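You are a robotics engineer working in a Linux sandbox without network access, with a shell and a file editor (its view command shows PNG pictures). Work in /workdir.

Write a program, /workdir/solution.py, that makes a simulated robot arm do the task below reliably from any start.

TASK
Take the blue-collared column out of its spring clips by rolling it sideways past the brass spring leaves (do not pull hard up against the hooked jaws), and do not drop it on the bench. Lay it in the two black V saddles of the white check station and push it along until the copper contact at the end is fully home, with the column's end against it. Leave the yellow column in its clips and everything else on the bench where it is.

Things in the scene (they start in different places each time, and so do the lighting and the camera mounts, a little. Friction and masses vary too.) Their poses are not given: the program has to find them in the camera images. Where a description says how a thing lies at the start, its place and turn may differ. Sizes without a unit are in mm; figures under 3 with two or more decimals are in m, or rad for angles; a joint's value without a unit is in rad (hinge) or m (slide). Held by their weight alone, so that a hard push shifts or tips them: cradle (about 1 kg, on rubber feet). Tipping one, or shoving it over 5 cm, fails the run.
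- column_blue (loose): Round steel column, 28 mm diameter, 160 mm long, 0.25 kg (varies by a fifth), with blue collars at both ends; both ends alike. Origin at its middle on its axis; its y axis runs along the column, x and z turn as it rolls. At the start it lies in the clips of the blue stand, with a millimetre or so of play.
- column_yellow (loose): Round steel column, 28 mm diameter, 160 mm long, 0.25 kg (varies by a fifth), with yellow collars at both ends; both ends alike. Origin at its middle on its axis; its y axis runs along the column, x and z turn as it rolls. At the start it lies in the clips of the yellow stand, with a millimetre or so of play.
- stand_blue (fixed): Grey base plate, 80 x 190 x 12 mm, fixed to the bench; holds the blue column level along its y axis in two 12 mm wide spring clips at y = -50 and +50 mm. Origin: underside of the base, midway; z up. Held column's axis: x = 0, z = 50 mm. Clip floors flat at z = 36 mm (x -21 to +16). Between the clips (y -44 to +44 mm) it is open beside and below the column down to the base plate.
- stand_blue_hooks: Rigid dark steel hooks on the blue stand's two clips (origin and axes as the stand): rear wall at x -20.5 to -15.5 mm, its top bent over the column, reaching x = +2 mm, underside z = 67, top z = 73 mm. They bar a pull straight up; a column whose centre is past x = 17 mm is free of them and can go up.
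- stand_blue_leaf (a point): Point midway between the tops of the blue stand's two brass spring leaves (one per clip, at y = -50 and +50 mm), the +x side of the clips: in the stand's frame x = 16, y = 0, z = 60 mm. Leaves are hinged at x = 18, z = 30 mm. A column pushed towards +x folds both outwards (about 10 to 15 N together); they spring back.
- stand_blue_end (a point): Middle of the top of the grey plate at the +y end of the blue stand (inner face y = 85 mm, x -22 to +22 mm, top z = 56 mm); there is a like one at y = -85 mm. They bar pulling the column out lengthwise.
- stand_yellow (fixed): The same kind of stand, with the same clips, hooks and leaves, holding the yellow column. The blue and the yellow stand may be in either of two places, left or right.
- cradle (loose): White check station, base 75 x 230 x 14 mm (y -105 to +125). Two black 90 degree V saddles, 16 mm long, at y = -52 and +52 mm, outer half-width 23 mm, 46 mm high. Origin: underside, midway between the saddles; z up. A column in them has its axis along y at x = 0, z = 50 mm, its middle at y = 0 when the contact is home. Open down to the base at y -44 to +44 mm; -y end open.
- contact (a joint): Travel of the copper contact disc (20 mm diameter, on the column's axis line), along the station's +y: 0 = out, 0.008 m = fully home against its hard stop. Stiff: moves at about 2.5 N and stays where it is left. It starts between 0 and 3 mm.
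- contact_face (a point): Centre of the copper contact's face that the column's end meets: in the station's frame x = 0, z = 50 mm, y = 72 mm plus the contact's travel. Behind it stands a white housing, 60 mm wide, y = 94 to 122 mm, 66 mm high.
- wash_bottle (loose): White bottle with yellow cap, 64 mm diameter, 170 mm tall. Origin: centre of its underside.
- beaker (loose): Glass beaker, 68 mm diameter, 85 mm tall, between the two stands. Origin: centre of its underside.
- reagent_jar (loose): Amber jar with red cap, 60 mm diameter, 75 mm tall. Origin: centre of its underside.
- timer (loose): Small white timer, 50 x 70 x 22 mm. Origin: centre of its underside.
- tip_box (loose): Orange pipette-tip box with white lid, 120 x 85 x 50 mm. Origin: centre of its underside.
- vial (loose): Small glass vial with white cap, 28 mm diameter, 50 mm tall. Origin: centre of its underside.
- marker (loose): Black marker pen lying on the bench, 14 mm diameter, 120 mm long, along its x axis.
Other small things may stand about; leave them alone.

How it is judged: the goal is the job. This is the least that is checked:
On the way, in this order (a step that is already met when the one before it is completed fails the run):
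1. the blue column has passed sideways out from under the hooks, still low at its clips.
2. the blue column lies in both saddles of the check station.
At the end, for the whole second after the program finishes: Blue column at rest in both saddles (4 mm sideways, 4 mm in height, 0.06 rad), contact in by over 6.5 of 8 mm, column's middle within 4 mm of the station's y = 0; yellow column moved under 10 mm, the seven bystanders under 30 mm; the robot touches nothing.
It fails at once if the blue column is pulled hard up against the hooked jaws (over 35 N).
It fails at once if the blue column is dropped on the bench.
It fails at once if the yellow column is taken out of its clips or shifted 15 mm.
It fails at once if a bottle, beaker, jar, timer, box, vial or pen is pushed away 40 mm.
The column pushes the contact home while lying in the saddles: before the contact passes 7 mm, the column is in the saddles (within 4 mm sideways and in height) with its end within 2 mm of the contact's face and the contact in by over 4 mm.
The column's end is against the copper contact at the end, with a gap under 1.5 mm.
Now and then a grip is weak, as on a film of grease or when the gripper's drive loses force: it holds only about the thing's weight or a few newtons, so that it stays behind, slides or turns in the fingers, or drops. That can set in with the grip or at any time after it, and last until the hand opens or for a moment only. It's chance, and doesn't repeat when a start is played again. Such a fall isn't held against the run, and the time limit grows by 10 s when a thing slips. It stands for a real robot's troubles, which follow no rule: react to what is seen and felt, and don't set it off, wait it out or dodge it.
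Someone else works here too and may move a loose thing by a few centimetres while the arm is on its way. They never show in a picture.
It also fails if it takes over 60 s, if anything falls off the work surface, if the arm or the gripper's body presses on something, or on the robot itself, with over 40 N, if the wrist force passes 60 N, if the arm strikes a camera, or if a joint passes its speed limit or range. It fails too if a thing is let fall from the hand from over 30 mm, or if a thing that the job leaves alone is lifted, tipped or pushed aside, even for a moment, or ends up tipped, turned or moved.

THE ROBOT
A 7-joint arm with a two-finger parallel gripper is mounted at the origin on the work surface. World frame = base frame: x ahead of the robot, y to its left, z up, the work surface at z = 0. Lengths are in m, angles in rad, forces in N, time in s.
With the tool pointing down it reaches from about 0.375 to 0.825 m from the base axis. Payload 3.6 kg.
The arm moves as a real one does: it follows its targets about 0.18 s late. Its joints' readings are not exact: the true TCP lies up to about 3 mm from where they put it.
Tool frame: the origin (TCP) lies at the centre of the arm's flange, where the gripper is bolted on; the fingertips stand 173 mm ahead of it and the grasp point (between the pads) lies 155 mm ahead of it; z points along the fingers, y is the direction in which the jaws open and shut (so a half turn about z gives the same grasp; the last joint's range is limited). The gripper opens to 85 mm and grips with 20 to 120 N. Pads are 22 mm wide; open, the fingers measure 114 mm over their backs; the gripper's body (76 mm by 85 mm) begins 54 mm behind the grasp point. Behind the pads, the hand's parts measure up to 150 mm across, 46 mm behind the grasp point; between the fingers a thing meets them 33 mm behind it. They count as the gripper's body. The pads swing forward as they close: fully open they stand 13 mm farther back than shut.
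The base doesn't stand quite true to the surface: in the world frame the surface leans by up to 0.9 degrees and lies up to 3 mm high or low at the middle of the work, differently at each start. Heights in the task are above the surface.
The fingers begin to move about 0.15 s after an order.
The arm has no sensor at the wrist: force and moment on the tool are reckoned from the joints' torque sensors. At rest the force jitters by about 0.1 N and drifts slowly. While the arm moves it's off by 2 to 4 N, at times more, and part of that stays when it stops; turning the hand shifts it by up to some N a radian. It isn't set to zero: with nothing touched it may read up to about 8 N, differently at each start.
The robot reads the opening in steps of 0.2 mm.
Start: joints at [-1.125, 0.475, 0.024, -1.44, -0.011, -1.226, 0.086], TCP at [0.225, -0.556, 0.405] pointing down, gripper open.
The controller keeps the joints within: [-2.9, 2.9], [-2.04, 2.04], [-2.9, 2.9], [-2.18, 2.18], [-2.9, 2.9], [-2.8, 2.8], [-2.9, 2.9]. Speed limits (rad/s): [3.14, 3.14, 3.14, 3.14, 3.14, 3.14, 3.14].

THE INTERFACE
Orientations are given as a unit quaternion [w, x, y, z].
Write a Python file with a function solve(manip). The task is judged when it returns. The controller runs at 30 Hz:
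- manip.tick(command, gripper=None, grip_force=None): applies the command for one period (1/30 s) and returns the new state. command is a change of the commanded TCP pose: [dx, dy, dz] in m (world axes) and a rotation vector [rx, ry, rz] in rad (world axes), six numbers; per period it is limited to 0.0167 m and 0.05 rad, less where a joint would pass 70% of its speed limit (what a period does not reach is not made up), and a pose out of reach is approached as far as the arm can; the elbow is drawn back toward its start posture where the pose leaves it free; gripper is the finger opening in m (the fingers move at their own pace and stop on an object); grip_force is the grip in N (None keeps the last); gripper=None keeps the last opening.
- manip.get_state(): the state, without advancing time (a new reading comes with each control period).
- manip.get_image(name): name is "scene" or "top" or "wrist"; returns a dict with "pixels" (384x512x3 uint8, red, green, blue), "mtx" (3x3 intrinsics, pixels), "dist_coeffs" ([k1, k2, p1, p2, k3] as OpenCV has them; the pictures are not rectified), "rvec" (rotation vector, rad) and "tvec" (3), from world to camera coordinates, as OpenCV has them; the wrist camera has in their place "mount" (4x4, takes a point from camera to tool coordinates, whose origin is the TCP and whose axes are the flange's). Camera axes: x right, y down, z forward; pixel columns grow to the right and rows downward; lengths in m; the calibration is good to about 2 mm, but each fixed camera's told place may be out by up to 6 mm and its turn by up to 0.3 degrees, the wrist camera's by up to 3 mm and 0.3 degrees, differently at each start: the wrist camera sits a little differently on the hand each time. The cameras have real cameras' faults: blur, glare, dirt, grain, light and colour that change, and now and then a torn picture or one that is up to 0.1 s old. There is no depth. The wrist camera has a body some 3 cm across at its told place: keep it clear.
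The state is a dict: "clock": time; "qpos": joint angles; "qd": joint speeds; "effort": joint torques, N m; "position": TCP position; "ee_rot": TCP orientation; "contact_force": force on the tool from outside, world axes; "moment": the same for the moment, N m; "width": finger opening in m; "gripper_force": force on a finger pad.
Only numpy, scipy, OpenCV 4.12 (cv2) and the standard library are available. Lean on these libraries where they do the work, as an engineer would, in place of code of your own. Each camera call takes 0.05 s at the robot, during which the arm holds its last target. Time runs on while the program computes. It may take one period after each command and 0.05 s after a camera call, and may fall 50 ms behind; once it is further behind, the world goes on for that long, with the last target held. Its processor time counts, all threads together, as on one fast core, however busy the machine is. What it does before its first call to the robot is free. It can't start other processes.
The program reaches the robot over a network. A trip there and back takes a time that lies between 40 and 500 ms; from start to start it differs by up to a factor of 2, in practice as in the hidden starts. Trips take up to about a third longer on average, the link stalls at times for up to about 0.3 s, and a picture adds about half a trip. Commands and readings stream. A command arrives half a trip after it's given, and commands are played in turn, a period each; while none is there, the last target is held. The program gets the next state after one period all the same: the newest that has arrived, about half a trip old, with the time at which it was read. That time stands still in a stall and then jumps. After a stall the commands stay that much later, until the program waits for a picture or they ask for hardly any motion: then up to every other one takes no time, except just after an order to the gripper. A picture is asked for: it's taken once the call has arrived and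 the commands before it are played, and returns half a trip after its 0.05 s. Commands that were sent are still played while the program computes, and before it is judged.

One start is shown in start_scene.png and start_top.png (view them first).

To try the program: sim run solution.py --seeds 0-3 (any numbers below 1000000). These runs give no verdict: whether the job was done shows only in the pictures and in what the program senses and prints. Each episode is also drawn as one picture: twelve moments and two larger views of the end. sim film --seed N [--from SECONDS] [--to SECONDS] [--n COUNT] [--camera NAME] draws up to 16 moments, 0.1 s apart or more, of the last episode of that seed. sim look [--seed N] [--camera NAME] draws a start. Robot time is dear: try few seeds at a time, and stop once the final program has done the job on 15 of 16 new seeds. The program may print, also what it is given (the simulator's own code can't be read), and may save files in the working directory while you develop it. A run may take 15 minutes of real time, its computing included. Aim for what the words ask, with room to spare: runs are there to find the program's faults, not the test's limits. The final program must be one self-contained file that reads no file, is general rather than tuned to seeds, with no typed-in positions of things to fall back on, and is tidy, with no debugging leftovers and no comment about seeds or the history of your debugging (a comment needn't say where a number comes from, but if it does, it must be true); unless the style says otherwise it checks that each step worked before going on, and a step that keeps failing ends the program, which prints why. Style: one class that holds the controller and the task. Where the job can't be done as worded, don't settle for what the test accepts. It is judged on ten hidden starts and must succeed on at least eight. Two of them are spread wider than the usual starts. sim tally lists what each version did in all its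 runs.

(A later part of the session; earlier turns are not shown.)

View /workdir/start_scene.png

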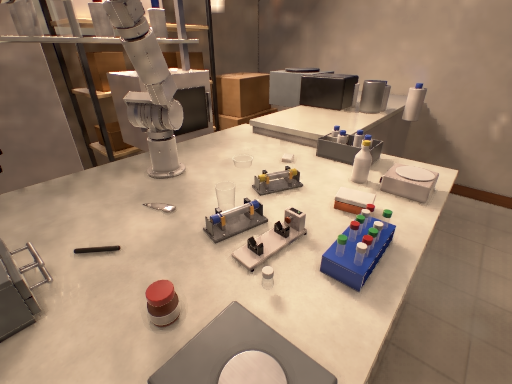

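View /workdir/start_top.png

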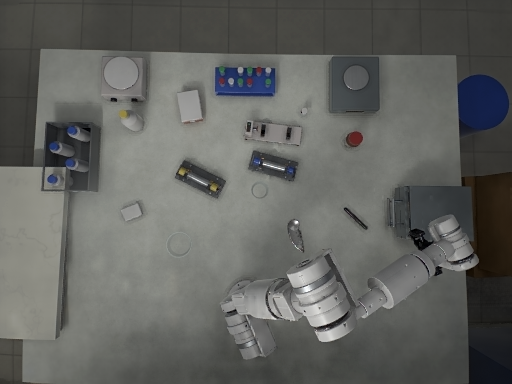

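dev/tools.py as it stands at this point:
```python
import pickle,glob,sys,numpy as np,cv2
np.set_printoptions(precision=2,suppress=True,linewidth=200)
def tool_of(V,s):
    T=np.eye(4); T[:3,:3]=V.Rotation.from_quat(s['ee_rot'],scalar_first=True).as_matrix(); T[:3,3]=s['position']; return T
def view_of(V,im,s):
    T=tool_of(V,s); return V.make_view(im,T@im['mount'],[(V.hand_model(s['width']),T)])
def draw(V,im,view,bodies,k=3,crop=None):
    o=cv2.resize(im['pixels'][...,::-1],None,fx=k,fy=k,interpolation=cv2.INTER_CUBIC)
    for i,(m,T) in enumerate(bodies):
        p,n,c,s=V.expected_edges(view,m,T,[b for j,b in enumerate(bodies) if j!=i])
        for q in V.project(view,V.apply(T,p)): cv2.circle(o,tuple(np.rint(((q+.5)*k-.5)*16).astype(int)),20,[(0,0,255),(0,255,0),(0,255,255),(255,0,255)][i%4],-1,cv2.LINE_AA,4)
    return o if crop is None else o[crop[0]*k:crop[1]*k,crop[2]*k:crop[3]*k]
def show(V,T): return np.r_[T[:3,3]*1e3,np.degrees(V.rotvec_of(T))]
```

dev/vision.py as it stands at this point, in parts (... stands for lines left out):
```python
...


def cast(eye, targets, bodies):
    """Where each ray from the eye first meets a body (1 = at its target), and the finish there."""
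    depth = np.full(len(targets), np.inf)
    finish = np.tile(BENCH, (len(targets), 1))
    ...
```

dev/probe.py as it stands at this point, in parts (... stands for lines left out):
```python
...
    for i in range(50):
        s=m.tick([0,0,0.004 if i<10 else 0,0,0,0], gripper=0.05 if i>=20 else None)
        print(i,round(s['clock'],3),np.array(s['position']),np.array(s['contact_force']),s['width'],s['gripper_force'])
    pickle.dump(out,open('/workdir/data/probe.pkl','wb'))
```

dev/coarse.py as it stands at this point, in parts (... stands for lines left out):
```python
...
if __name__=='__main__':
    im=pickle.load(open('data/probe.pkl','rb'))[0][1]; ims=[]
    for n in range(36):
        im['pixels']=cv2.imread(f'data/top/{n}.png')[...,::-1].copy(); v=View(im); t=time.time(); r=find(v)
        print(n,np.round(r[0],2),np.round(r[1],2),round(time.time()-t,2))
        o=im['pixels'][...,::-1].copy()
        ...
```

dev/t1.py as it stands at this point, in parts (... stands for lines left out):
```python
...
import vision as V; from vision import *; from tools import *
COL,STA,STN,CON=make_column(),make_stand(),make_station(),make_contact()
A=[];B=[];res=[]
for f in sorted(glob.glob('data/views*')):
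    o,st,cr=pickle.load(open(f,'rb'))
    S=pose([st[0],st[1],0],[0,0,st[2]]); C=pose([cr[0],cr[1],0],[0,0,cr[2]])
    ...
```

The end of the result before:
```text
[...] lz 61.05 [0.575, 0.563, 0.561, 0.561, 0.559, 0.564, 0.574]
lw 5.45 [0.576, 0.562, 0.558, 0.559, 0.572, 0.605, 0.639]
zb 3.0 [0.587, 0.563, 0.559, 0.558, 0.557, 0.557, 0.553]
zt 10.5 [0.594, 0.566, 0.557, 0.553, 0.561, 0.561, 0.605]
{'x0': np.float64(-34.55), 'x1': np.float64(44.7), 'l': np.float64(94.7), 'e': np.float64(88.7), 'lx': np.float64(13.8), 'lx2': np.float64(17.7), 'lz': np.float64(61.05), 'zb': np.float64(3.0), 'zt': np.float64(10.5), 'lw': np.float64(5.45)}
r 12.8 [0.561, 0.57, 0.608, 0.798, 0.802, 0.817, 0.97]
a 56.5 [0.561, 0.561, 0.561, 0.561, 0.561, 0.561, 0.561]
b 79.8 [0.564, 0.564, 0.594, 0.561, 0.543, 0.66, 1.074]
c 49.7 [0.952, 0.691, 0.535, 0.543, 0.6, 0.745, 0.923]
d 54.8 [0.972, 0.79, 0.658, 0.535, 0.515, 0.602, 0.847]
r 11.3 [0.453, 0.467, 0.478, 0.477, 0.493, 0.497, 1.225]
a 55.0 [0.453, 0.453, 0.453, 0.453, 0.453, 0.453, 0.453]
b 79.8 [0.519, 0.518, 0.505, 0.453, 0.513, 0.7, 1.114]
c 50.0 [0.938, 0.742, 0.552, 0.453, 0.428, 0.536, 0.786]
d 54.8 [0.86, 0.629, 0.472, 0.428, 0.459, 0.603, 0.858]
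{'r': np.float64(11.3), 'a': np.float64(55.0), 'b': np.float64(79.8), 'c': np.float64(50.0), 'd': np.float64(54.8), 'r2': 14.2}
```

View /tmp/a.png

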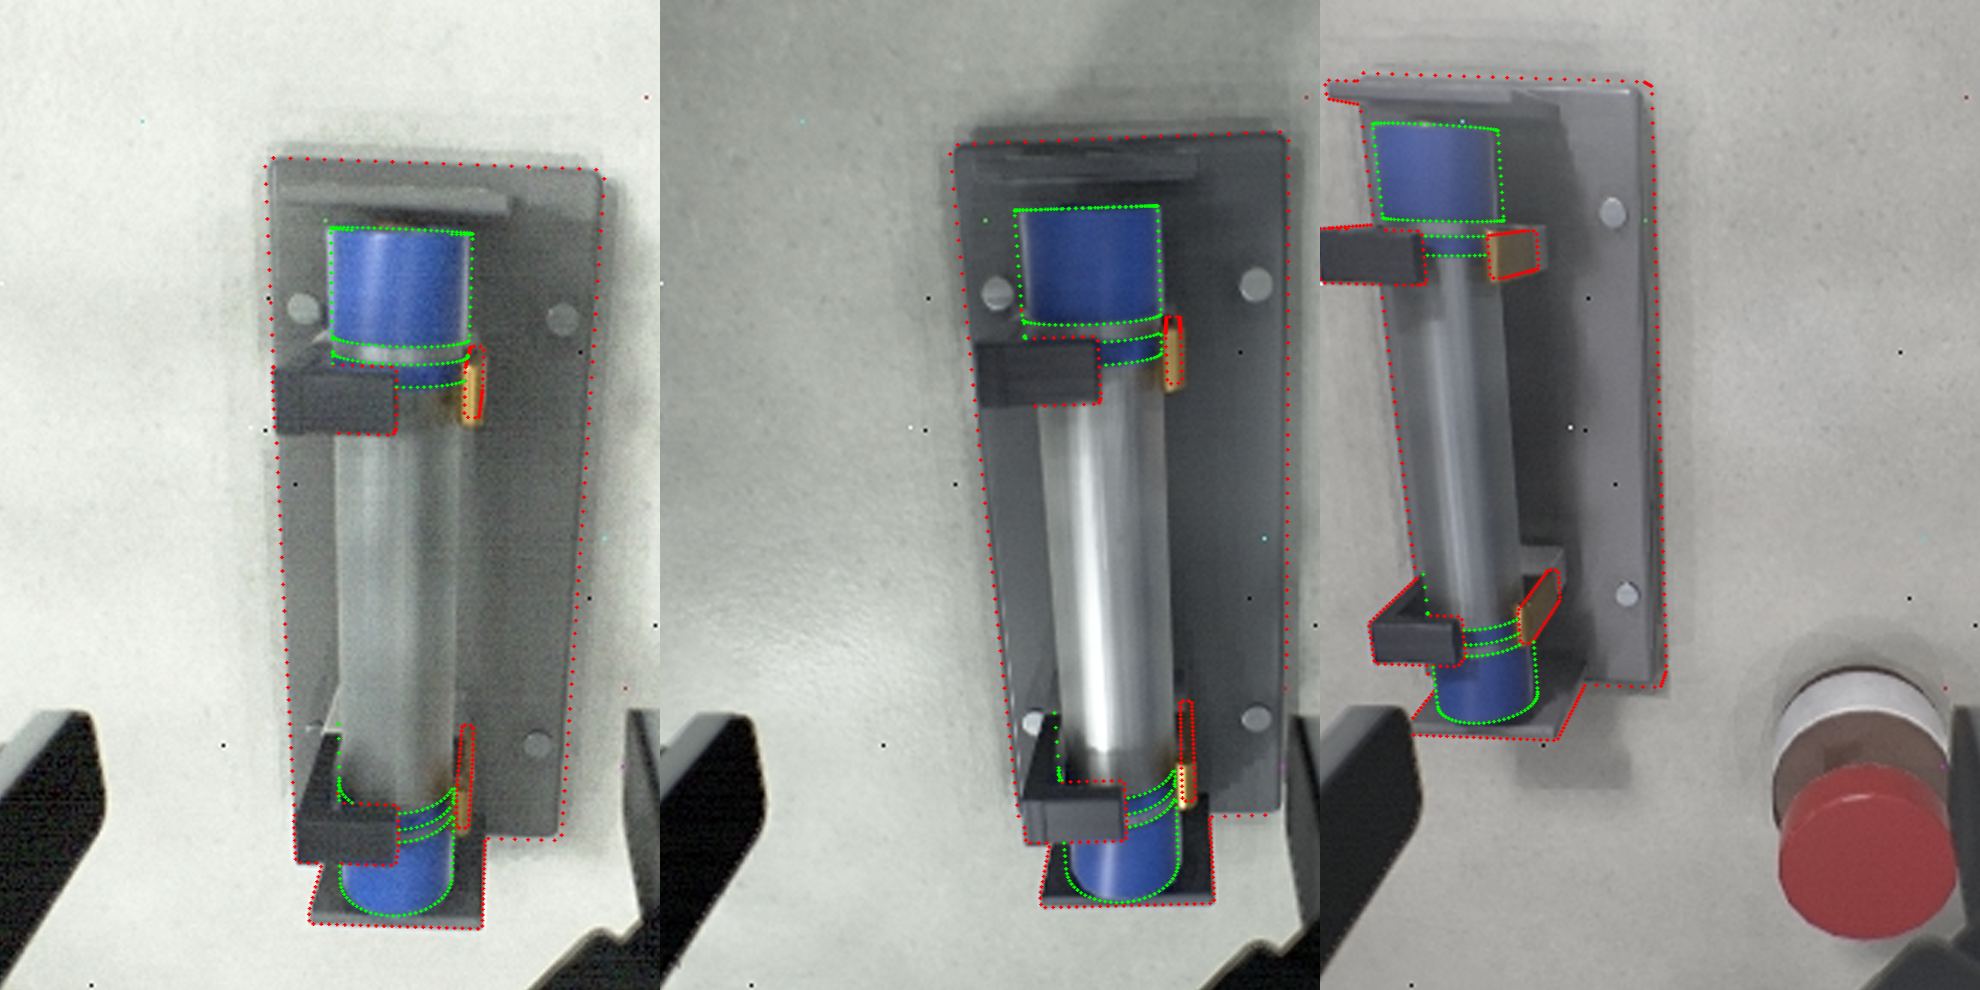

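```bash
cd /workdir; cat > solution.py <<'E'
"""Move the blue column from its spring clips to the check station and push the contact home.

The top camera gives first guesses. The wrist camera gives the poses that the arm acts on, by
laying the edges of a model of each thing on the picture. Moves near things stop on force.

All poses are 4x4 matrices. The "hand" frame sits at the grasp point with z up, x across the
jaws and y towards the wrist camera, so that it is also the pose of a squarely held column.
"""
from collections import deque, namedtuple

import cv2
import numpy as np
from scipy.optimize import least_squares
from scipy.spatial.transform import Rotation

MM = 1e-3
DEG = np.pi / 180
PERIOD = 1 / 30


# ---------------------------------------------------------------------------- poses

def pose(position=(0, 0, 0), rotvec=(0, 0, 0)):
    T = np.eye(4)
    T[:3, :3] = Rotation.from_rotvec(np.ravel(rotvec)).as_matrix()
    T[:3, 3] = np.ravel(position)
    return T


def shift(x=0, y=0, z=0):
    """A translation given in mm."""
    return pose(np.array([x, y, z]) * MM)


def apply(T, points):
    return points @ T[:3, :3].T + T[:3, 3]


def relative(frame, T):
    return np.linalg.solve(frame, T)


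def place_in(frame, T):
    """Position of T in the frame, in mm."""
    return relative(frame, T)[:3, 3] / MM


def rotvec_of(T):
    return Rotation.from_matrix(T[:3, :3]).as_rotvec()


def heading(T):
    return np.arctan2(-T[0, 1], T[1, 1])


def level(T, height=None):
    """The upright pose with T's place and heading, at another height if one is given."""
    return pose((T[0, 3], T[1, 3], T[2, 3] if height is None else height), (0, 0, heading(T)))


def skew_between(a, b):
    """Angle between the y axes of two poses, whichever way they point."""
    return np.arccos(min(abs(a[:3, 1] @ b[:3, 1]), 1))


def wrap(angle):
    return (angle + np.pi) % (2 * np.pi) - np.pi


def unit(vectors):
    return vectors / np.maximum(np.linalg.norm(vectors, axis=-1, keepdims=True), 1e-12)


HALF_TURN = pose(rotvec=(0, 0, np.pi))
TOOL_TO_HAND = np.array([[0, 1, 0, 0], [1, 0, 0, 0], [0, 0, -1, 0.155], [0, 0, 0, 1]])


# ---------------------------------------------------------------------------- models, in mm

# A finish is (brightness, blueness); a hidden one only blocks the view.
WHITE, GREY, STEEL, DARK = (0.8, 0), (0.4, 0), (0.45, 0), (0.1, 0)
BLUE, COPPER, HIDDEN = (0.4, 1), (0.6, -1), (np.nan, np.nan)

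Solid = namedtuple("Solid", "planes corners points tangents faces smooth finish")


def prism(outline, y0, y1, finish, smooth=False):
    """A convex (x, z) outline drawn out along y, with sample points along its edges."""
    a = np.insert(np.array(outline, float), 1, 0, axis=1) * MM
    b = np.roll(a, -1, axis=0)
    n = len(a)
    normals = unit(np.cross(b - a, (0, 1, 0)))
    normals *= np.sign(np.sum(normals * (a - a.mean(0)), axis=1))[:, None]
    ends = np.sort([y0, y1]) * MM
    planes = np.vstack([np.c_[normals, np.sum(normals * a, axis=1)],
                        (0, -1, 0, -ends[0]), (0, 1, 0, ends[1])])
    low, high = np.outer(ends, (0, 1, 0))
    points, tangents, faces = [], [], []
    for i in range(n):
        for p, q, other_face in ((a[i] + low, a[i] + high, (i - 1) % n),
                                 (a[i] + low, b[i] + low, n), (a[i] + high, b[i] + high, n + 1)):
            length = np.linalg.norm(q - p)
            count = int(np.ceil(length / (4 * MM if length > 50 * MM else 2 * MM)))
            points += [p + (q - p) * (k + 0.5) / count for k in range(count)]
            tangents += [unit(q - p)] * count
            faces += [(i, other_face)] * count
    faces = np.array(faces)
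    return Solid(planes, np.vstack([a + low, a + high]), np.array(points), np.array(tangents),
                 faces, (faces[:, 1] < n) & smooth, finish)


def box(x0, x1, y0, y1, z0, z1, finish):
    return prism([(x0, z0), (x1, z0), (x1, z1), (x0, z1)], y0, y1, finish)


def rod(radius, y0, y1, finish):
    angles = np.arange(32) * np.pi / 16
    return prism(radius * np.c_[np.cos(angles), np.sin(angles)], y0, y1, finish, smooth=True)


def saddle(y):
    return [box(-23, 23, y - 8, y + 8, 14, 28, DARK)] + [part for s in (-1, 1) for part in (
        box(s * 15, s * 23, y - 8, y + 8, 28, 39.8, DARK),
        prism([(s * 2, 32.2), (s * 17.6, 47.8), (s * 22, 43.4), (s * 6.4, 27.8)],
              y - 8, y + 8, DARK))]


def gripper_model(width):
    """Rough outline of palm and fingers in the hand frame."""
    half = width / MM / 2
    tip = -19 + 13 * (width / 0.085) ** 2
    return [box(-45, 45, -18, 18, 58, 110, HIDDEN)] + [part for s in (-1, 1) for part in (
        box(s * (half - 1), s * (half + 16), -13, 13, tip, 45, HIDDEN),
        box(s * (half - 4), s * 70, -17, 17, tip + 40, 95, HIDDEN))]


COLUMN = [rod(14, -79, 79, STEEL)] + [part for s in (-1, 1) for part in (
    rod(14.3, s * 58, s * 79.8, BLUE), rod(14.2, s * 50, s * 54.8, BLUE))]
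COLLAR_RIM = 0.9 * MM  # the collars look pale for this far inside their outline
STAND = [box(-34.7, 44.7, -94.7, 94.7, 1, 11, GREY)] + [part for s in (-1, 1) for part in (
    box(-22, 22, s * 85, s * 89, 11, 56, GREY),
    box(-21, 21, s * 44, s * 56, 11, 30, GREY),
    box(-20.5, -15.5, s * 44, s * 56, 30, 67, (0.12, 0)),
    box(-20.5, 2, s * 44, s * 56, 67, 73, (0.12, 0)),
    box(13.8, 17.7, s * 44.5, s * 55.5, 30, 61, COPPER))]
STATION = [box(-37.5, 37.5, -105, 125, 4, 14, WHITE), box(-30, 30, 94, 122, 14, 66, WHITE),
           box(-20, 20, 102.2, 118, 66.6, 67, DARK)] + saddle(-52) + saddle(52)
CONTACT = [rod(10, 0, 4, COPPER), rod(5, 4, 22, STEEL)]  # origin on its face


def spots(xs, ys, z):
    return [(x * MM, y * MM, z * MM) for x in xs for y in ys]


# A pattern lists (channel, spots that are high in it, spots that are low).
STAND_PATTERN = [
    (0, spots((-50, 50), (-80, -40, 0, 40, 80), 0) + spots((-25, 0, 25), (-108, 108), 0),
     spots((-29, 29), (-85, -60, -30, 0, 30, 60, 85), 12)),
    (1, spots((-6, 6), (-72, -64, 64, 72), 55),
     spots((-26, 26), (-68, 0, 68), 12) + spots((0,), (-95, -35, 0, 35, 95), 55))]
STATION_PATTERN = [
    (0, spots((-18, 0, 18), (-92, -76, -24, 0, 26), 14) + spots((-33, 33), (-52, 0, 52), 14)
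     + spots((-22, 22), (78,), 14) + spots((-26, 26), (110,), 66)
     + spots((-14, 0, 14), (97,), 66) + spots((-14, 0, 14), (123,), 66),
     spots((-18, -6, 6, 18), (-52, 52), 40) + spots((-15, -5, 4), (107, 113), 66))]
COLUMN_PATTERN = [
    (1, spots((-6, 6), (-73, -64, 64, 73), 8),
     spots((-24, 24), (-68, 68), 0) + spots((0,), (-94, -36, -18, 0, 18, 36, 94), 8))]


# ---------------------------------------------------------------------------- vision

View = namedtuple("View", "channels camera mtx dist blockers")


def make_view(image, camera, blockers=()):
    """Brightness and blueness, balanced so that the bench is a neutral grey of brightness one."""
    rgb = image["pixels"]
    median = cv2.medianBlur(rgb, 3)
    rgb = np.where(cv2.absdiff(rgb, median) > 50, median, rgb).astype(np.float32)
    rgb = cv2.GaussianBlur(rgb, (0, 0), 0.7)
    rgb /= np.maximum(np.median(rgb[40:250:4, 60:450:4].reshape(-1, 3), axis=0), 1)
    channels = np.array([rgb.mean(2), rgb[..., 2] - (rgb[..., 0] + rgb[..., 1]) / 2])
    return View(channels, camera, np.array(image["mtx"], float),
                np.array(image["dist_coeffs"], float), list(blockers))


def project(view, points):
    """Pixels of world points; cv2.projectPoints is too slow for whole grids of them."""
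    c = (points - view.camera[:3, 3]) @ view.camera[:3, :3]
    x, y = (c[..., i] / np.maximum(c[..., 2], 0.01) for i in (0, 1))
    r2 = np.minimum(x * x + y * y, 1.2)
    k1, k2, p1, p2, k3 = view.dist
    radial = 1 + r2 * (k1 + r2 * (k2 + r2 * k3))
    u = x * radial + 2 * p1 * x * y + p2 * (r2 + 2 * x * x)
    v = y * radial + 2 * p2 * x * y + p1 * (r2 + 2 * y * y)
    return np.stack([u, v], -1) * np.diag(view.mtx)[:2] + view.mtx[:2, 2]


def sample(image, pixels):
    return cv2.remap(image, pixels.astype(np.float32), None, cv2.INTER_LINEAR,
                     borderMode=cv2.BORDER_CONSTANT, borderValue=np.nan)


def search(view, pattern, around, reach, turn, cell, others=()):
    """Poses near `around` at which the pattern matches the picture, best first.

    It tries steps of `cell` within `reach` (x, y) and turns about z within `turn`.
    """
    channels = view.channels.copy()
    for model, T in view.blockers + list(others):
        for solid in model:
            hull = cv2.convexHull(np.rint(project(view, apply(T, solid.corners))).astype(np.int32))
            for channel in channels:
                cv2.fillConvexPoly(channel, hull, np.nan)
    margin = int(0.135 / cell) + 1
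    half = np.rint(np.array(reach) / cell).astype(int)
    rows, cols = 2 * half + 1
    x, y = np.meshgrid(*(cell * np.arange(-h - margin, h + margin + 1) for h in half),
                       indexing="ij")
    layers = {}
    for channel, high, low in pattern:
        for z in {spot[2] for spot in high + low}:
            grid = apply(around, np.stack([x, y, np.full_like(x, z)], -1))
            value = sample(channels[channel], project(view, grid))
            layers[channel, z] = np.nan_to_num(np.array([value * 0 + 1, value, value ** 2]))

    def moments(channel, group, angle):
        cells = np.rint(apply(pose(rotvec=(0, 0, angle)), np.array(group)) / cell).astype(int)
        total = np.zeros((3, rows, cols), np.float32)
        for (i, j, _), spot in zip(cells + margin, group):
            total += layers[channel, spot[2]][:, i:i + rows, j:j + cols]
        return total

    def correlation(channel, high, low, angle):
        a, b = moments(channel, high, angle), moments(channel, low, angle)
        n, total, squares = a + b + 1e-6
        spread = np.maximum(squares - total ** 2 / n, 0) + n * 0.015 ** 2
        in_sight = a[0] * b[0] / n
        whole = len(high) * len(low) / (len(high) + len(low))
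        return (a[1] - a[0] * total / n) / np.sqrt(spread * (0.75 * in_sight + 0.25 * whole))

    angles = np.linspace(-turn, turn, 2 * int(turn * 0.05 / cell) + 1)
    scores = np.array([sum(correlation(*part, angle) for part in pattern) for angle in angles])
    best, found = scores.max(0) / len(pattern), []
    while len(found) < 3 and best.max() > 0.5:
        i, j = np.unravel_index(best.argmax(), best.shape)
        found.append(around @ pose((*(cell * ((i, j) - half)), 0),
                                   (0, 0, angles[scores[:, i, j].argmax()])))
        cv2.circle(best, (int(j), int(i)), int(0.06 / cell), 0, -1)
    return found


def cast(eye, targets, bodies):
    """Where each ray from the eye first meets a body (1 = at its target), and the finish there."""
    depth = np.full(len(targets), np.inf)
    finish = np.tile(WHITE, (len(targets), 1))
    for model, T in bodies:
        origin = (eye - T[:3, 3]) @ T[:3, :3]
        rays = ((targets - eye) @ T[:3, :3]).T
        for solid in model:
            slope = solid.planes[:, :3] @ rays
            meet = (solid.planes[:, 3] - solid.planes[:, :3] @ origin)[:, None] / (slope + 1e-12)
            enter = np.where(slope < 0, meet, 0).max(0)
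            hit = (enter < np.where(slope < 0, np.inf, meet).min(0)) & (enter < depth)
            depth[hit] = enter[hit]
            finish[hit] = solid.finish
    return depth, finish


def expected_edges(view, model, T, others):
    """The model's edge points that should show, with pixel normal, channel and sign of the step."""
    eye = view.camera[:3, 3]
    local_eye = (eye - T[:3, 3]) @ T[:3, :3]
    points, tangents, rims = [], [], []
    for solid in model:
        facing = (solid.planes[:, :3] @ local_eye > solid.planes[:, 3])[solid.faces].sum(1)
        keep = (facing == 1) | ((facing == 2) & ~solid.smooth)
        points.append(solid.points[keep])
        tangents.append(solid.tangents[keep])
        rims.append(solid.smooth[keep] * (COLLAR_RIM if solid.finish == BLUE else 0))
    points = np.vstack(points)
    world = apply(T, points)
    tangents = np.vstack(tangents) @ T[:3, :3].T
    across = unit(np.cross(world - eye, tangents)) * 0.5 * MM
    depth, finish = cast(eye, np.vstack([world, world + across, world - across]),
                         [(model, T)] + list(others) + view.blockers)
    _, ahead, behind = np.split(finish, 3)
    step = ahead - behind
    channel = (np.abs(step[:, 1]) > 0.5).astype(int)
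    step = step[np.arange(len(step)), channel]
    pixels = project(view, world)
    normals = unit(project(view, world + tangents * MM) - pixels) @ np.array([[0, 1], [-1, 0]])
    normals *= np.sign(np.sum(normals * (project(view, world + across) - pixels), axis=1))[:, None]
    inside = np.all((pixels > 4) & (pixels < np.array(view.channels.shape[:0:-1]) - 5), axis=1)
    keep = inside & (depth[:len(points)] > 0.997) & (np.abs(step) > 0.3)
    points = points - unit(points * (1, 0, 1)) * np.concatenate(rims)[:, None]
    return points[keep], normals[keep], channel[keep], np.sign(step[keep])


def find_edges(view, pixels, normals, channel, sign, span):
    """Offset of the best step within `span` pixels along each normal, and its strength."""
    offsets = np.arange(-span - 1, span + 1.1, 0.5)
    lines = pixels[:, None] + normals[:, None] * offsets[:, None]
    along = normals[:, None, ::-1] * (1, -1)
    brightness, blueness = (sum(sample(image, lines + k * along) for k in (-1, 0, 1)) / 3
                            for image in view.channels)
    profile = np.where(channel[:, None], blueness, brightness) * sign[:, None]
    slope = np.nan_to_num(profile[:, 2:] - profile[:, :-2])
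    left, middle, right = slope[:, :-2], slope[:, 1:-1], slope[:, 2:]
    offsets = offsets[2:-2]
    peaks = np.where((middle >= left) & (middle > right), middle, 0)
    best = np.arange(len(pixels)), np.argmax(peaks / (1 + (offsets / span) ** 2), axis=1)
    curvature = np.maximum(2 * middle[best] - left[best] - right[best], 1e-6)
    fraction = np.clip((right[best] - left[best]) / (2 * curvature), -0.5, 0.5)
    return offsets[best[1]] + 0.5 * fraction, peaks[best]


def fit(view, model, prior, leeway, others=(), spans=(8, 5, 3, 2)):
    """The pose that lays the model's edges on the picture's, and the share of them that agree.

    `leeway` is how far it is expected to lie from the prior: mm along and degrees about x, y, z.
    """
    sigma = np.array(leeway) * np.repeat([MM, DEG], 3)

    def moved(x):
        return prior @ pose(*np.split(x * sigma, 2))

    def misses(x):
        return np.sum((project(view, apply(moved(x), points)) - found) * normals, axis=1)

    def residuals(x):
        miss = misses(x) / (span / 4)
        return np.r_[0.5 * weight * np.sign(miss) * np.sqrt(np.log1p(miss ** 2)), x]

    x = np.zeros(6)
    for span in spans:
        points, normals, channel, sign = expected_edges(view, model, moved(x), others)
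        if len(points) < 15:
            return moved(x), 0.0
        pixels = project(view, apply(moved(x), points))
        offset, strength = find_edges(view, pixels, normals, channel, sign, span)
        found = pixels + normals * offset[:, None]
        weight = np.clip(strength / max(np.median(strength), 0.02), 0, 1)
        x = least_squares(residuals, x, method="lm", xtol=1e-3, ftol=1e-3, max_nfev=60).x
    return moved(x), float(np.mean((np.abs(misses(x)) < 1.2) & (weight > 0.4)))


def best_fit(view, model, priors, leeway, others=(), spans=(12, 8, 5, 3, 2)):
    return max((fit(view, model, prior, leeway, others, spans) for prior in priors),
               key=lambda result: result[1], default=(None, 0.0))


# ---------------------------------------------------------------------------- the task

WORKSPACE, WORKSPACE_REACH = shift(x=540), (0.30, 0.58)
GOOD_FIT = 0.55        # share of edges that must agree for a pose to be believed
AXIS_HEIGHT = 50       # mm, of the column in the clips and in the saddles
CLEAR_OF_HOOKS = 21.5  # mm sideways; the column is free past 17
LAY_SHORT = 14         # mm short of home, which keeps the column's end off the contact
OVERTRAVEL = 1.5       # mm of push past home, taken up by the give of the arm
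HOVER, CARRY = 0.2, 0.122  # m, of the grasp point: over the bottle, and over the beaker
WIDE, NARROW = 0.085, 0.05
FIRM, LIGHT = 60, 30


class ColumnTask:
    """Controller and task. A step returns whether it worked; RuntimeError gives up the job."""

    def __init__(self, manip):
        self.manip = manip
        self.states = deque([manip.get_state()], maxlen=5)
        self.target = self.hand   # the hand pose commanded so far
        self.trip = np.inf        # least time seen for a trip over the link
        self.jaw_offset = 0.0     # where the wrist camera sees the middle of the jaws, in mm
        self.stand = self.station = self.column = None
        self.held = None          # the column's pose in the hand while it is gripped
        self.travel = 0.0         # of the contact, in mm

    # ------------------------------------------------------------------------ arm

    @property
    def state(self):
        return self.states[-1]

    @property
    def hand(self):
        turn = Rotation.from_quat(self.state["ee_rot"], scalar_first=True)
        return pose(self.state["position"], turn.as_rotvec()) @ TOOL_TO_HAND

    @property
    def force(self):
        return np.mean([state["contact_force"] for state in list(self.states)[-3:]], axis=0)

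    def report(self, text):
        print(f"{self.state['clock']:5.1f} s  {text}")

    def tick(self, target, **gripper):
        old, new = (T @ np.linalg.inv(TOOL_TO_HAND) for T in (self.target, target))
        command = np.r_[new[:3, 3] - old[:3, 3], rotvec_of(new @ np.linalg.inv(old))]
        self.states.append(self.manip.tick(command, **gripper))
        self.target = target

    def wait(self, least, done=lambda: True, most=1.0):
        """Hold still for `least` seconds at the robot, then for up to `most` until done()."""
        start = self.state["clock"] + self.trip + least
        while self.state["clock"] < start or not (done() or self.state["clock"] > start + most):
            self.tick(self.target)

    def is_steady(self, key, rate):
        first, last = self.states[0], self.state
        change = np.linalg.norm(np.subtract(last[key], first[key]))
        return change < rate * (last["clock"] - first["clock"])

    def settle(self):
        self.wait(0.3, lambda: self.is_steady("position", 5 * MM))

    @staticmethod
    def twist(hand):
        """The turn of the tool from pointing away from the base, which the last joint makes."""
        return wrap(heading(hand) + np.pi / 2 - np.arctan2(hand[1, 3], hand[0, 3]))

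    def facing(self, column):
        """Of the two ways to hold the column, the one that suits the station and the last joint."""
        return min((column, column @ HALF_TURN),
                   key=lambda T: abs(self.twist(T) - self.twist(self.station))
                   + 10 * (abs(self.twist(T)) > 165 * DEG))

    def move(self, goal, speed=0.35, limit=20):
        """Go straight to the goal. Stop and return False if the force changes by over `limit`
        newtons or the held column is lost."""
        start, rest = self.target, self.force
        step = goal[:3, 3] - start[:3, 3]
        turn = rotvec_of(goal @ np.linalg.inv(start))
        if abs(turn[2] - (self.twist(goal) - self.twist(start))) > 1.25 * np.pi:
            turn *= 1 - 2 * np.pi / np.linalg.norm(turn)
        length = np.linalg.norm(step)
        duration = 1.5 * max(length / speed, np.linalg.norm(turn) / 1.4, np.sqrt(length), 0.1)
        for u in np.linspace(0, 1, int(duration / PERIOD) + 2)[1:]:
            u = u * u * (3 - 2 * u)
            self.tick(pose(start[:3, 3] + u * step, u * turn) @ pose(rotvec=rotvec_of(start)))
            if np.linalg.norm(self.force - rest) > limit or self.has_lost_column():
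                return False
        return True

    def travel_to(self, goal, speed=0.35):
        """Cross over at the greater of the two heights, through space that should be free."""
        legs = [goal]
        if goal[2, 3] > self.target[2, 3] + 0.02:
            legs.insert(0, shift(z=(goal[2, 3] - self.target[2, 3]) / MM) @ self.target)
        for leg in legs:
            if not self.move(leg, speed, limit=25) and not self.has_lost_column():
                self.move(shift(z=20) @ self.hand, 0.1, limit=np.inf)
                raise RuntimeError("the hand met something on its way")

    def open_to(self, width):
        self.held = None
        self.tick(self.target, gripper=width)
        self.wait(0.1, lambda: abs(self.state["width"] - width) < 3 * MM)

    def grip(self, force):
        """Close on the column and say whether it is between the fingers."""
        self.tick(self.target, gripper=0.0, grip_force=force)
        self.wait(0.3, lambda: self.state["width"] < 0.035 and self.is_steady("width", 5 * MM))
        return 0.024 < self.state["width"] < 0.033

    def has_lost_column(self):
        return self.held is not None and self.state["width"] < 0.02

    # ------------------------------------------------------------------------ seeing

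    def picture(self, name):
        asked = self.state["clock"]
        image = self.manip.get_image(name)
        self.states.append(self.manip.get_state())
        self.trip = min(self.trip, max(self.state["clock"] - asked - 0.05, 0.06) / 1.5)
        return image

    def top_view(self):
        image = self.picture("top")
        return make_view(image, np.linalg.inv(pose(image["tvec"], image["rvec"])))

    def look(self):
        """A wrist view, taken once the arm has come to rest."""
        self.settle()
        image = self.picture("wrist")
        camera = self.hand @ shift(x=-self.jaw_offset) @ relative(TOOL_TO_HAND, image["mount"])
        return make_view(image, camera, [(gripper_model(self.state["width"]), self.hand)])

    def overviews(self, first):
        """The given view, then wrist views from high over the middle and sides of the reach."""
        yield first
        for bearing in (0, -0.55, 0.55):
            self.travel_to(pose(rotvec=(0, 0, bearing)) @ shift(x=560, z=320))
            yield self.look()

    def hunt(self, name, views, pattern, turn, height, inspect):
        """Inspect the likeliest places in each view until the thing is confirmed."""
        around = shift(z=height) @ WORKSPACE
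        for view in views:
            for guess in search(view, pattern, around, WORKSPACE_REACH, turn, 4.5 * MM)[:2]:
                if 0.3 < np.hypot(*guess[:2, 3]) < 0.85 and inspect(guess):
                    return
        raise RuntimeError(f"the {name} was not found")

    def inspect_station(self, guess):
        self.travel_to(level(guess, HOVER - 0.02))
        for _ in range(2):
            view = self.look()
            guesses = search(view, STATION_PATTERN, guess, (0.06, 0.06), 20 * DEG, 2 * MM)[:1]
            station, quality = best_fit(view, STATION, guesses, (5, 5, 5, 0.5, 0.5, 3))
            self.report(f"station fit {quality:.2f}")
            if quality > GOOD_FIT:
                self.station = station
                return True
        return False

    def inspect_stand(self, guess):
        self.travel_to(level(self.facing(guess), HOVER))
        for _ in range(2):
            view = self.look()
            for near in search(view, STAND_PATTERN, guess, (0.03, 0.03), 12 * DEG, 2 * MM)[:1]:
                inside = near @ shift(z=AXIS_HEIGHT)
                stand, quality = best_fit(view, STAND, (near, near @ HALF_TURN),
                                          (5, 5, 5, 0.5, 0.5, 3), [(COLUMN, inside)])
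                column, blue = fit(view, COLUMN, stand @ shift(z=AXIS_HEIGHT),
                                   (1, 4, 0.5, 0.1, 0.01, 0.5), [(STAND, stand)])
                self.report(f"stand fit {quality:.2f} {blue:.2f}")
                if min(quality, blue) > GOOD_FIT:
                    self.stand, self.column = stand, column
                    return True
        return False

    def inspect_column(self, guess):
        """Look down on a column that has got away until it is seen twice in the same place."""
        last = None
        for _ in range(6):
            self.travel_to(level(self.facing(guess), HOVER))
            view = self.look()
            near = search(view, COLUMN_PATTERN, level(guess), (0.1, 0.1), 45 * DEG, 3 * MM)[:1]
            column, quality = best_fit(view, COLUMN, near, (10, 10, 20, 8, 0.01, 5),
                                       self.fixtures(), (20, 14, 8, 5, 3, 2))
            self.report(f"column fit {quality:.2f}")
            if quality < GOOD_FIT:
                if not near:
                    return False
                guess = near[0]
                continue
            if last is not None and np.linalg.norm(place_in(last, column)) < 3:
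                self.column = column
                return True
            guess = last = column
        return False

    def fixtures(self):
        return [(STAND, self.stand), (STATION, self.station),
                (CONTACT, self.station @ shift(0, 72 + self.travel, AXIS_HEIGHT))]

    def see_held(self, view):
        """Update the column's pose in the hand, which changes if it slips."""
        expected = self.hand @ self.held
        column, quality = fit(view, COLUMN, expected, (2, 3, 1, 0.5, 0.01, 0.5), self.fixtures())
        if quality < GOOD_FIT:
            slips = [expected @ pose((0, 0, -sink * MM), (tilt * DEG, 0, 0))
                     for sink in (0, 10) for tilt in (-25, -10, 0, 10, 25)]
            column, quality = best_fit(view, COLUMN, slips, (1, 15, 8, 10, 0.01, 0.5),
                                       self.fixtures(), (24, 14, 8, 4, 2))
        self.report(f"held fit {quality:.2f} {place_in(self.hand, column).round(1)} {(rotvec_of(relative(self.hand, column))/DEG).round(1)}")
        if quality < GOOD_FIT:
            return False
        self.column, self.held = column, relative(self.hand, column)
        return True

    def see_station(self, view):
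        """Update the station's pose with the column in sight; it may have been moved."""
        column = [(COLUMN, self.column)]
        station, quality = fit(view, STATION, self.station, (3, 3, 0.7, 0.15, 0.1, 1), column)
        if quality < GOOD_FIT + 0.15:
            guesses = search(view, STATION_PATTERN, self.station, (0.06, 0.06), 20 * DEG, 2 * MM,
                             column)
            station, quality = max((station, quality), best_fit(
                view, STATION, guesses, (5, 5, 0.7, 0.15, 0.1, 4), column), key=lambda r: r[1])
        self.report(f"station fit {quality:.2f} {place_in(self.station, station).round(1)} {(rotvec_of(relative(self.station, station))/DEG).round(1)}")
        if quality > GOOD_FIT:
            self.station = station
        return quality > GOOD_FIT

    def see_in_saddles(self):
        """Rise from the released column, measure it and the contact, and say if it is seated."""
        self.move(self.station @ shift(0, 10, AXIS_HEIGHT + 45), 0.15)
        for _ in range(2):
            view = self.look()
            if not self.see_station(view):
                continue
            along = place_in(self.station, self.column)[1]
            column, quality = fit(view, COLUMN, self.station @ shift(0, along, AXIS_HEIGHT),
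                                  (2, 6, 1.5, 1, 0.01, 1), self.fixtures()[:2], (16, 8, 5, 3, 2))
            x, along, z = place_in(self.station, column)
            face = self.station @ shift(0, max(72 + self.travel, along + 80), AXIS_HEIGHT)
            face, copper = fit(view, CONTACT, face, (0.5, 2, 0.1, 0.01, 0.01, 0.01),
                               [(STATION, self.station), (COLUMN, column)])
            self.report(f"seat fit {quality:.2f} {copper:.2f} {x:.1f} {along:.1f} {z:.1f} {skew_between(self.station, column)/DEG:.1f} travel {place_in(self.station, face)[1] - 72:.1f}")
            if quality > GOOD_FIT:
                self.column, self.travel = column, place_in(self.station, face)[1] - 72
                return self.is_in_saddles()
        return False

    def is_in_saddles(self):
        x, y, z = place_in(self.station, self.column)
        return (abs(x) < 3 and -30 < y < 4 and abs(z - AXIS_HEIGHT) < 3
                and skew_between(self.station, self.column) < 2.5 * DEG)

    def is_in_clips(self):
        x, y, z = place_in(self.stand, self.column)
        return (-6 < x < 28 and abs(y) < 15 and abs(z - AXIS_HEIGHT) < 10
                and skew_between(self.stand, self.column) < 15 * DEG)

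    # ------------------------------------------------------------------------ steps

    def carry_to(self, column, speed, limit):
        """Move the hand so that the held column comes to the given pose."""
        if column[:3, 1] @ self.target[:3, 1] < 0:
            column = column @ HALF_TURN
        return self.move(column @ np.linalg.inv(self.held), speed, limit)

    def pick(self):
        """Grip the column at its middle, after a second look from just above it."""
        self.column = self.facing(self.column)
        self.tick(self.target, gripper=NARROW)
        self.travel_to(level(self.column, self.column[2, 3] + 0.06), 0.2)
        view = self.look()
        clipped = self.is_in_clips()
        if clipped:
            stand, quality = fit(view, STAND, self.stand, (3, 3, 2, 0.3, 0.3, 0.5),
                                 [(COLUMN, self.column)])
            if quality > GOOD_FIT:
                self.stand, self.column = stand, stand @ relative(self.stand, self.column)
        column, quality = fit(view, COLUMN, self.column, (2, 2, 0.7, 0.2, 0.01, 0.5),
                              self.fixtures())
        self.report(f"pick fit {quality:.2f} {place_in(self.stand, column).round(1)} err {place_in(self.target, self.hand).round(1)}")
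        if quality < GOOD_FIT:
            return False
        self.column = column
        above_bench = place_in(self.station, column)[2]
        grasp = shift(z=max(22 - above_bench, 0)) @ column
        if clipped:
            grasp = grasp + self.stand @ shift(x=1) - self.stand
        if not self.move(grasp, 0.08, limit=10):
            self.move(shift(z=30) @ self.hand, 0.1, limit=np.inf)
            return False
        self.settle()
        if not self.grip(FIRM):
            return False
        self.held = relative(self.hand, column)
        self.held[0, 3] = 0
        if not self.see_held(self.look()):
            return False
        self.jaw_offset += self.held[0, 3] / MM
        self.stand, self.station, self.column = (
            T + self.hand @ shift(x=-self.held[0, 3] / MM) - self.hand
            for T in (self.stand, self.station, self.column))
        self.held[0, 3] = 0
        return True

    def unclip(self):
        """Take the column sideways past the leaves, and see that it is clear of the hooks."""
        start = self.target
        x, y, _ = place_in(self.stand, self.column)
        for _ in range(3):
            step = self.stand @ shift(x=max(CLEAR_OF_HOOKS - x, 0), z=0.5) - self.stand
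            pushed = self.move(self.target + step, 0.03, limit=32)
            view = self.look()
            if not self.see_held(view):
                break
            x, _, z = place_in(self.stand, self.column)
            self.report(f"unclip {pushed} {x:.1f} {z:.1f} {self.force.round(1)} w {self.state['width']:.4f} {self.state['gripper_force']:.1f}")
            if x > CLEAR_OF_HOOKS - 2:
                return True
            if self.state["width"] > 0.032:
                break
        self.move(start, 0.04, limit=40)
        return False

    def lift(self):
        """Raise the column, slowly at first, to the height at which it is carried."""
        if not self.move(shift(z=30) @ self.target, 0.05, limit=22):
            return False
        height = self.target[2, 3] + CARRY - place_in(self.station, self.target)[2] * MM
        return self.move(level(self.target, height), 0.15)

    def lay(self):
        """Carry the column over the saddles, line it up and set it down short of the contact."""
        def over(x, y, z):
            return self.station @ shift(x, y - LAY_SHORT, AXIS_HEIGHT + z)

        self.travel_to(over(0, 25, CARRY / MM - AXIS_HEIGHT), 0.25)
        lined_up = False
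        for _ in range(5):
            if self.has_lost_column():
                return False
            view = self.look()
            if not self.see_held(view):
                continue
            before = self.station
            if not self.see_station(view):
                self.travel_to(over(-50, 20, 130), 0.2)
                lined_up = False
                continue
            if lined_up and np.linalg.norm(place_in(before, self.station)) < 4:
                break
            self.travel_to(level(over(0, 20, 0), self.target[2, 3]), 0.2)
            lined_up = self.carry_to(over(0, 20, 45), 0.1, limit=10)
        else:
            raise RuntimeError("the column could not be lined up with the saddles")
        if self.carry_to(over(0, 0, 35), 0.1, limit=10) and self.carry_to(over(0, 0, 5), 0.05, 8):
            self.settle()
            self.report(f"near seat {place_in(over(0, 0, 0), self.hand @ self.held).round(1)} {self.force.round(1)}")
            self.carry_to(over(0, 0, -1), 0.01, limit=5)
        self.settle()
        self.report(f"at seat {place_in(over(0, 0, 0), self.hand @ self.held).round(1)} {self.force.round(1)}")
        self.column = self.hand @ self.held
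        self.open_to(NARROW)
        return self.see_in_saddles()

    def push(self):
        """Grip the column where it lies in the saddles and slide it against the contact's stop."""
        along = place_in(self.station, self.column)[1]
        if self.move(self.station @ shift(0, along, AXIS_HEIGHT), 0.08, limit=10):
            self.settle()
            if self.grip(LIGHT):
                self.report(f"push from {self.force.round(1)}")
                ok = self.move(self.station @ shift(0, OVERTRAVEL, AXIS_HEIGHT), 0.012, limit=12)
                self.settle()
                self.report(f"pushed {ok} {self.force.round(1)} {place_in(self.station, self.hand).round(1)}")
                self.column = self.station @ shift(0, 0, AXIS_HEIGHT)
        self.open_to(NARROW)
        return self.see_in_saddles()

    def is_home(self):
        gap = 72 + self.travel - (place_in(self.station, self.column)[1] + 80)
        return self.is_in_saddles() and self.travel > 7.2 and gap < 0.8

    def find_column_again(self):
        self.open_to(NARROW)
        self.travel_to(level(self.target, HOVER + 0.08))
        self.hunt("column", self.overviews(self.look()), COLUMN_PATTERN, 90 * DEG, 25,
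                  self.inspect_column)

    def run(self):
        self.tick(self.target, gripper=WIDE)
        top = self.top_view()
        self.wait(0.4)
        self.target = self.hand
        self.hunt("station", self.overviews(top), STATION_PATTERN, np.pi, 0, self.inspect_station)
        self.hunt("stand", self.overviews(top), STAND_PATTERN, 90 * DEG, 0, self.inspect_stand)
        for _ in range(7):
            if self.is_in_saddles():
                worked = self.push()
            else:
                worked = (self.pick() and (not self.is_in_clips() or self.unclip())
                          and self.lift() and self.lay())
            if not worked:
                self.report("the column is not where it should be: looking for it")
                self.find_column_again()
            elif self.is_home():
                self.report(f"done: the contact is in by {self.travel:.1f} mm")
                return
        raise RuntimeError("the column would not go home")


def solve(manip):
    task = ColumnTask(manip)
    try:
        task.run()
    except RuntimeError as reason:
        task.report(f"gave up: {reason}")
E
cat > dev/mk.sh <<'E'
#!/bin/bash
# builds dev/logged.py = solution.py + recorder (+ optional extra file)
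cd /workdir; { cat solution.py; cat dev/recorder.py; [ -n "$1" ] && cat $1; } > dev/logged.py; true
E
cat > dev/recorder.py <<'E'


import pickle as _pk, time as _t, traceback as _tb
class _Rec:
    def __init__(s,m): s.m=m; s.ticks=[]; s.pics=[]; s.task=None; s.hook=None
    def snap(s):
        t=s.task
        return {k:(None if getattr(t,k) is None else np.copy(getattr(t,k))) for k in ('stand','station','column','held','travel','jaw_offset','target')}
    def get_state(s): return s.m.get_state()
    def tick(s,c,**k):
        if s.hook: c,k=s.hook(s,c,k)
        st=s.m.tick(c,**k); s.ticks.append((np.array(c),k,st,s.task.target))
        if s.pics and s.pics[-1][4] is None: s.pics[-1][4]=s.snap()
        return st
    def get_image(s,n):
        if s.pics and s.pics[-1][4] is None: s.pics[-1][4]=s.snap()
        im=s.m.get_image(n); s.pics.append([n,im,s.m.get_state(),s.snap(),None]); return im
HOOK=None
def solve(manip):
    r=_Rec(manip); r.hook=HOOK; task=ColumnTask(r); r.task=task
    try: task.run()
    except RuntimeError as e: task.report(f"gave up: {e}")
    except Exception: print(_tb.format_exc())
    finally:
        if r.pics and r.pics[-1][4] is None: r.pics[-1][4]=r.snap()
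        n=f'/workdir/data/run_{int(_t.time()*100)%10**8}.pkl'; _pk.dump((r.ticks,r.pics),open(n,'wb')); print(n,'trip',round(task.trip,3))
E
chmod +x dev/mk.sh
cat > dev/t2.py <<'E'
import sys,time; sys.path[:0]=['dev','.']
import solution as V; from solution import *; from tools import *
im=pickle.load(open('data/probe.pkl','rb'))[0][1]
import coarse
for n in range(36):
    im['pixels']=cv2.imread(f'data/top/{n}.png')[...,::-1].copy(); v=make_view(im,np.linalg.inv(pose(im['tvec'],im['rvec']))); t=time.time()
    a=search(v,STATION_PATTERN,WORKSPACE,WORKSPACE_REACH,np.pi,4.5*MM); t1=time.time()-t; b=search(v,STAND_PATTERN,WORKSPACE,WORKSPACE_REACH,np.pi/2,4.5*MM); t=time.time()-t
    r=coarse.find(coarse.View(im))
    print(n,show(V,a[0])[[0,1,5]]-np.array(r[1][:3])*[1e3,1e3,57.3],show(V,b[0])[[0,1,5]]-np.array(r[0][:3])*[1e3,1e3,57.3],len(a),len(b),round(t1,2),round(t,2))
for f in sorted(glob.glob('data/views*')):
    o,st,cr=pickle.load(open(f,'rb'))
    for tag,im,s in o[2:]:
        T=tool_of(V,s); v=make_view(im,T@im['mount'],[(gripper_model(s['width']),T@TOOL_TO_HAND)]); t=time.time()
        if tag[0]=='s':
            near=search(v,STAND_PATTERN,pose([st[0],st[1],0],[0,0,st[2]]),(.03,.03),12*DEG,2*MM)[0]
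            for p in (near,near@HALF_TURN):
                S,q=best_fit(v,STAND,[p],(5,5,5,.5,.5,3),[(COLUMN,near@shift(z=50))]); K,b=fit(v,COLUMN,S@shift(z=50),(1,4,.5,.1,.01,.5),[(STAND,S)]); print(tag,show(V,S),round(q,2),show(V,relative(S,K)),round(b,2),round(time.time()-t,2))
        else:
            g=search(v,STATION_PATTERN,pose([cr[0],cr[1],0],[0,0,cr[2]]),(.06,.06),20*DEG,2*MM)[:1]
            S,q=best_fit(v,STATION,g,(5,5,5,.5,.5,3)); print(tag,show(V,g[0]),show(V,S),round(q,2),round(time.time()-t,2))
E
OMP_NUM_THREADS=1 python3 dev/t2.py
```

```text
0 [ 1.    2.5  -0.88] [ 0.   -0.5   2.12] 3 1 0.22 0.37
1 [ 1.   -0.5   0.59] [ 0.   -0.5  -2.12] 3 2 0.21 0.36
2 [-2.   -0.5  -0.59] [0.   4.   2.12] 3 2 0.17 0.31
3 [ 1.    1.   -1.17] [ 0.5 -0.5  0. ] 3 1 0.22 0.36
4 [ 3.   -3.    0.29] [ 1.   -0.5   2.12] 3 2 0.19 0.34
5 [-5.   4.5 -5. ] [-1.   -0.    0.71] 3 2 0.23 0.37
6 [-1. -0. -5.] [-2.5  -2.5   0.71] 3 3 0.19 0.31
7 [ 3.5   0.   -0.59] [-2.5   0.5   1.41] 3 3 0.2 0.35
8 [ 1.   -0.5  -4.41] [ 2.5  -4.5   4.59] 3 2 0.18 0.29
9 [ 0.5  -0.5  -0.29] [ 0.5  -2.5  -1.41] 3 3 0.16 0.28
10 [-1.5  -0.   -0.59] [ 0.5  -1.    2.12] 3 2 0.16 0.3
11 [ 0.   -1.    0.88] [-4.5  -4.    2.12] 3 2 0.17 0.31
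12 [-2. -6. -5.] [-2.   -1.    1.41] 3 2 0.19 0.33
13 [ 1.5   2.   -0.59] [ 0.5   1.5  -4.59] 3 2 0.2 0.33
14 [ 0.5  -2.5  -0.29] [ 1.    2.5  -1.41] 3 1 0.18 0.32
15 [-4.5  -4.   -0.59] [ 1.   -1.    2.12] 3 3 0.2 0.35
16 [ 2.5  -7.5   0.88] [ 0.5  -0.5   0.71] 3 3 0.18 0.31
17 [-1.5   0.5  -0.88] [-1.    4.    0.71] 3 1 0.21 0.35
18 [ 0.    2.   -0.88] [1.5  2.   2.12] 3 3 0.18 0.3
19 [-1.5  -5.   -0.88] [-1.5  -3.5   2.12] 3 3 0.18 0.3
20 [ 1. -1.  5.] [-1.5 -0.5  0. ] 3 3 0.16 0.29
21 [ 2. -4.  0.] [ 3.    2.   -3.88] 3 3 0.17 0.32
22 [-1.5  -0.5  -0.29] [ 1.5   1.   -0.71] 3 3 0.19 0.32
23 [-1.5  -1.5  -1.17] [-1.   -1.5   2.12] 3 3 0.18 0.31
24 [-2.5 -1.  -5. ] [ 3.  -0.5  0. ] 3 2 0.21 0.34
25 [-1.5  -2.5  -0.29] [-2.5 -2.   6. ] 3 3 0.16 0.3
26 [-1.5  -4.5  -0.59] [ 0.    0.5  -0.71] 3 2 0.2 0.35
27 [-1.5 -2.5 -5. ] [3.   2.   0.71] 3 1 0.19 0.35
28 [-0.5  -5.5  -0.88] [0.5  0.   2.12] 3 3 0.23 0.38
29 [ 0.5  -0.    0.88] [-1.5   0.5   0.71] 3 3 0.19 0.34
30 [ 0.   -5.5  -0.59] [-1.    0.   -0.71] 3 2 0.17 0.3
31 [ 0.   -4.5  -4.41] [ 0.5 -4.5  6. ] 3 3 0.17 0.28
32 [-1.  -2.5 -5. ] [-3.    3.    0.71] 3 2 0.16 0.29
33 [ 3.5  -0.   -0.29] [1.5  3.   1.41] 3 1 0.17 0.33
34 [-1.   -3.   -0.88] [ 1.5 -2.5 -6. ] 3 3 0.16 0.28
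35 [-1.   -3.5   0.29] [-1.5   0.5  -2.12] 3 1 0.17 0.3
stand_hi [ 523.2  -340.52   -4.06    0.38    0.75   15.97] 0.85 [ 0.01  1.08 49.56  0.   -0.   -0.15] 0.82 0.13
stand_hi [ 532.78 -337.77   -4.1    -0.14    0.35 -164.14] 0.66 [-0.3  -0.69 49.87  0.02  0.   -0.08] 0.42 0.25
stand_lo [ 522.82 -341.38   -4.34    0.33    0.8    15.86] 0.83 [ 0.14  1.2  49.51 -0.   -0.   -0.12] 0.74 0.15
stand_lo [ 532.33 -338.62   -4.55    0.06    0.4  -164.27] 0.65 [-0.42 -0.22 49.88  0.03 -0.   -0.38] 0.29 0.29
stand_side [ 523.42 -341.65   -4.14    0.48    0.61   15.92] 0.71 [ 0.16  1.47 50.02 -0.   -0.   -0.03] 0.81 0.14
stand_side [ 529.86 -340.     -4.38    0.71    0.06 -166.01] 0.47 [ 1.41 -0.98 49.61 -0.    0.   -1.22] 0.53 0.28
cr_hi [ 680.08 -111.73    0.      0.      0.      7.5 ] [ 677.92 -111.01   -3.12    0.03    0.03    6.65] 0.87 0.07
cr_lo [ 680.08 -111.73    0.      0.      0.     10.  ] [ 677.91 -111.82   -2.49    0.1     0.21    6.59] 0.89 0.08
cr_lo2 [ 677.92 -109.92    0.      0.      0.      5.  ] [ 677.86 -111.99   -2.28    0.12    0.37    6.59] 0.9 0.08
cr_closed [ 680.26 -113.73    0.      0.      0.      7.5 ] [ 678.03 -112.01   -2.18    0.1     0.25    6.63] 0.83 0.07
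stand_hi [534.7  281.23  -6.13  -0.03   0.6  -15.69] 0.87 [ 0.   -0.58 49.92  0.   -0.   -0.27] 0.87 0.13
stand_hi [544.31 278.59  -5.93   0.37   0.42 164.19] 0.63 [-1.21  0.91 50.11  0.    0.    0.21] 0.41 0.24
stand_lo [537.02 280.56  -5.26  -0.06   0.26 -15.93] 0.87 [ 0.27 -0.53 49.67 -0.01 -0.   -0.11] 0.83 0.11
stand_lo [546.58 277.82  -5.28  -0.09   0.32 163.99] 0.62 [-0.12  0.64 50.08  0.01 -0.    0.06] 0.34 0.24
stand_side [536.4  280.74  -5.55   0.12   0.03 -15.98] 0.8 [ 0.3  -0.22 49.94  0.    0.    0.12] 0.76 0.16
stand_side [542.25 280.81  -6.66   0.06   0.28 160.68] 0.41 [ 0.44  2.94 49.67 -0.01  0.   -0.47] 0.41 0.32
cr_hi [542.69 -61.28   0.     0.     0.    17.5 ] [541.13 -59.5   -3.82  -0.44  -0.33  16.72] 0.85 0.08
cr_lo [544.11 -58.83   0.     0.     0.    17.5 ] [540.81 -58.94  -3.6   -0.4   -0.48  16.74] 0.85 0.09
cr_lo2 [544.63 -60.76   0.     0.     0.    17.5 ] [541.03 -59.25  -3.23  -0.46  -0.57  16.72] 0.86 0.07
cr_closed [540.25 -59.86   0.     0.     0.    17.5 ] [541.37 -59.29  -2.91  -0.49  -0.48  16.77] 0.82 0.07
stand_hi [ 540.46 -302.58    2.08    0.27    0.74   10.06] 0.73 [-0.04  0.19 49.39  0.03  0.   -0.34] 0.82 0.14
stand_hi [ 550.29 -300.48    2.75    0.03   -0.38 -170.04] 0.58 [-0.08  0.94 49.7  -0.   -0.   -0.  ] 0.34 0.26
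stand_lo [ 539.5  -304.17    1.18    0.22    0.93    9.93] 0.75 [ 0.03  0.18 49.43 -0.01 -0.   -0.2 ] 0.79 0.14
stand_lo [ 549.97 -304.86    2.68    0.21    0.47 -170.3 ] 0.47 [ 0.14 -2.62 49.55  0.03  0.    0.51] 0.3 0.29
stand_side [ 542.71 -303.35    1.69    0.38   -1.08    9.81] 0.72 [-0.9   0.15 49.6   0.02  0.   -0.05] 0.75 0.18
stand_side [ 534.7  -303.6    -1.65   -0.17    0.15 -165.67] 0.39 [-0.1   1.7  50.49  0.03 -0.   -0.57] 0.5 0.34
cr_hi [690.09   1.04   0.     0.     0.    -7.5 ] [688.71   1.01  -2.23  -0.48   0.59  -7.28] 0.9 0.1
cr_lo [671.9   -9.97   0.     0.     0.    -5.  ] [670.16  -9.35  -1.15  -0.02   0.22  -7.3 ] 0.77 0.09
cr_lo2 [669.59 -11.59   0.     0.     0.    -5.  ] [670.12  -9.6   -0.94   0.04   0.3   -7.33] 0.79 0.07
cr_closed [671.56 -11.94   0.     0.     0.    -5.  ] [670.25  -9.56  -0.88   0.09   0.2   -7.34] 0.8 0.07
```

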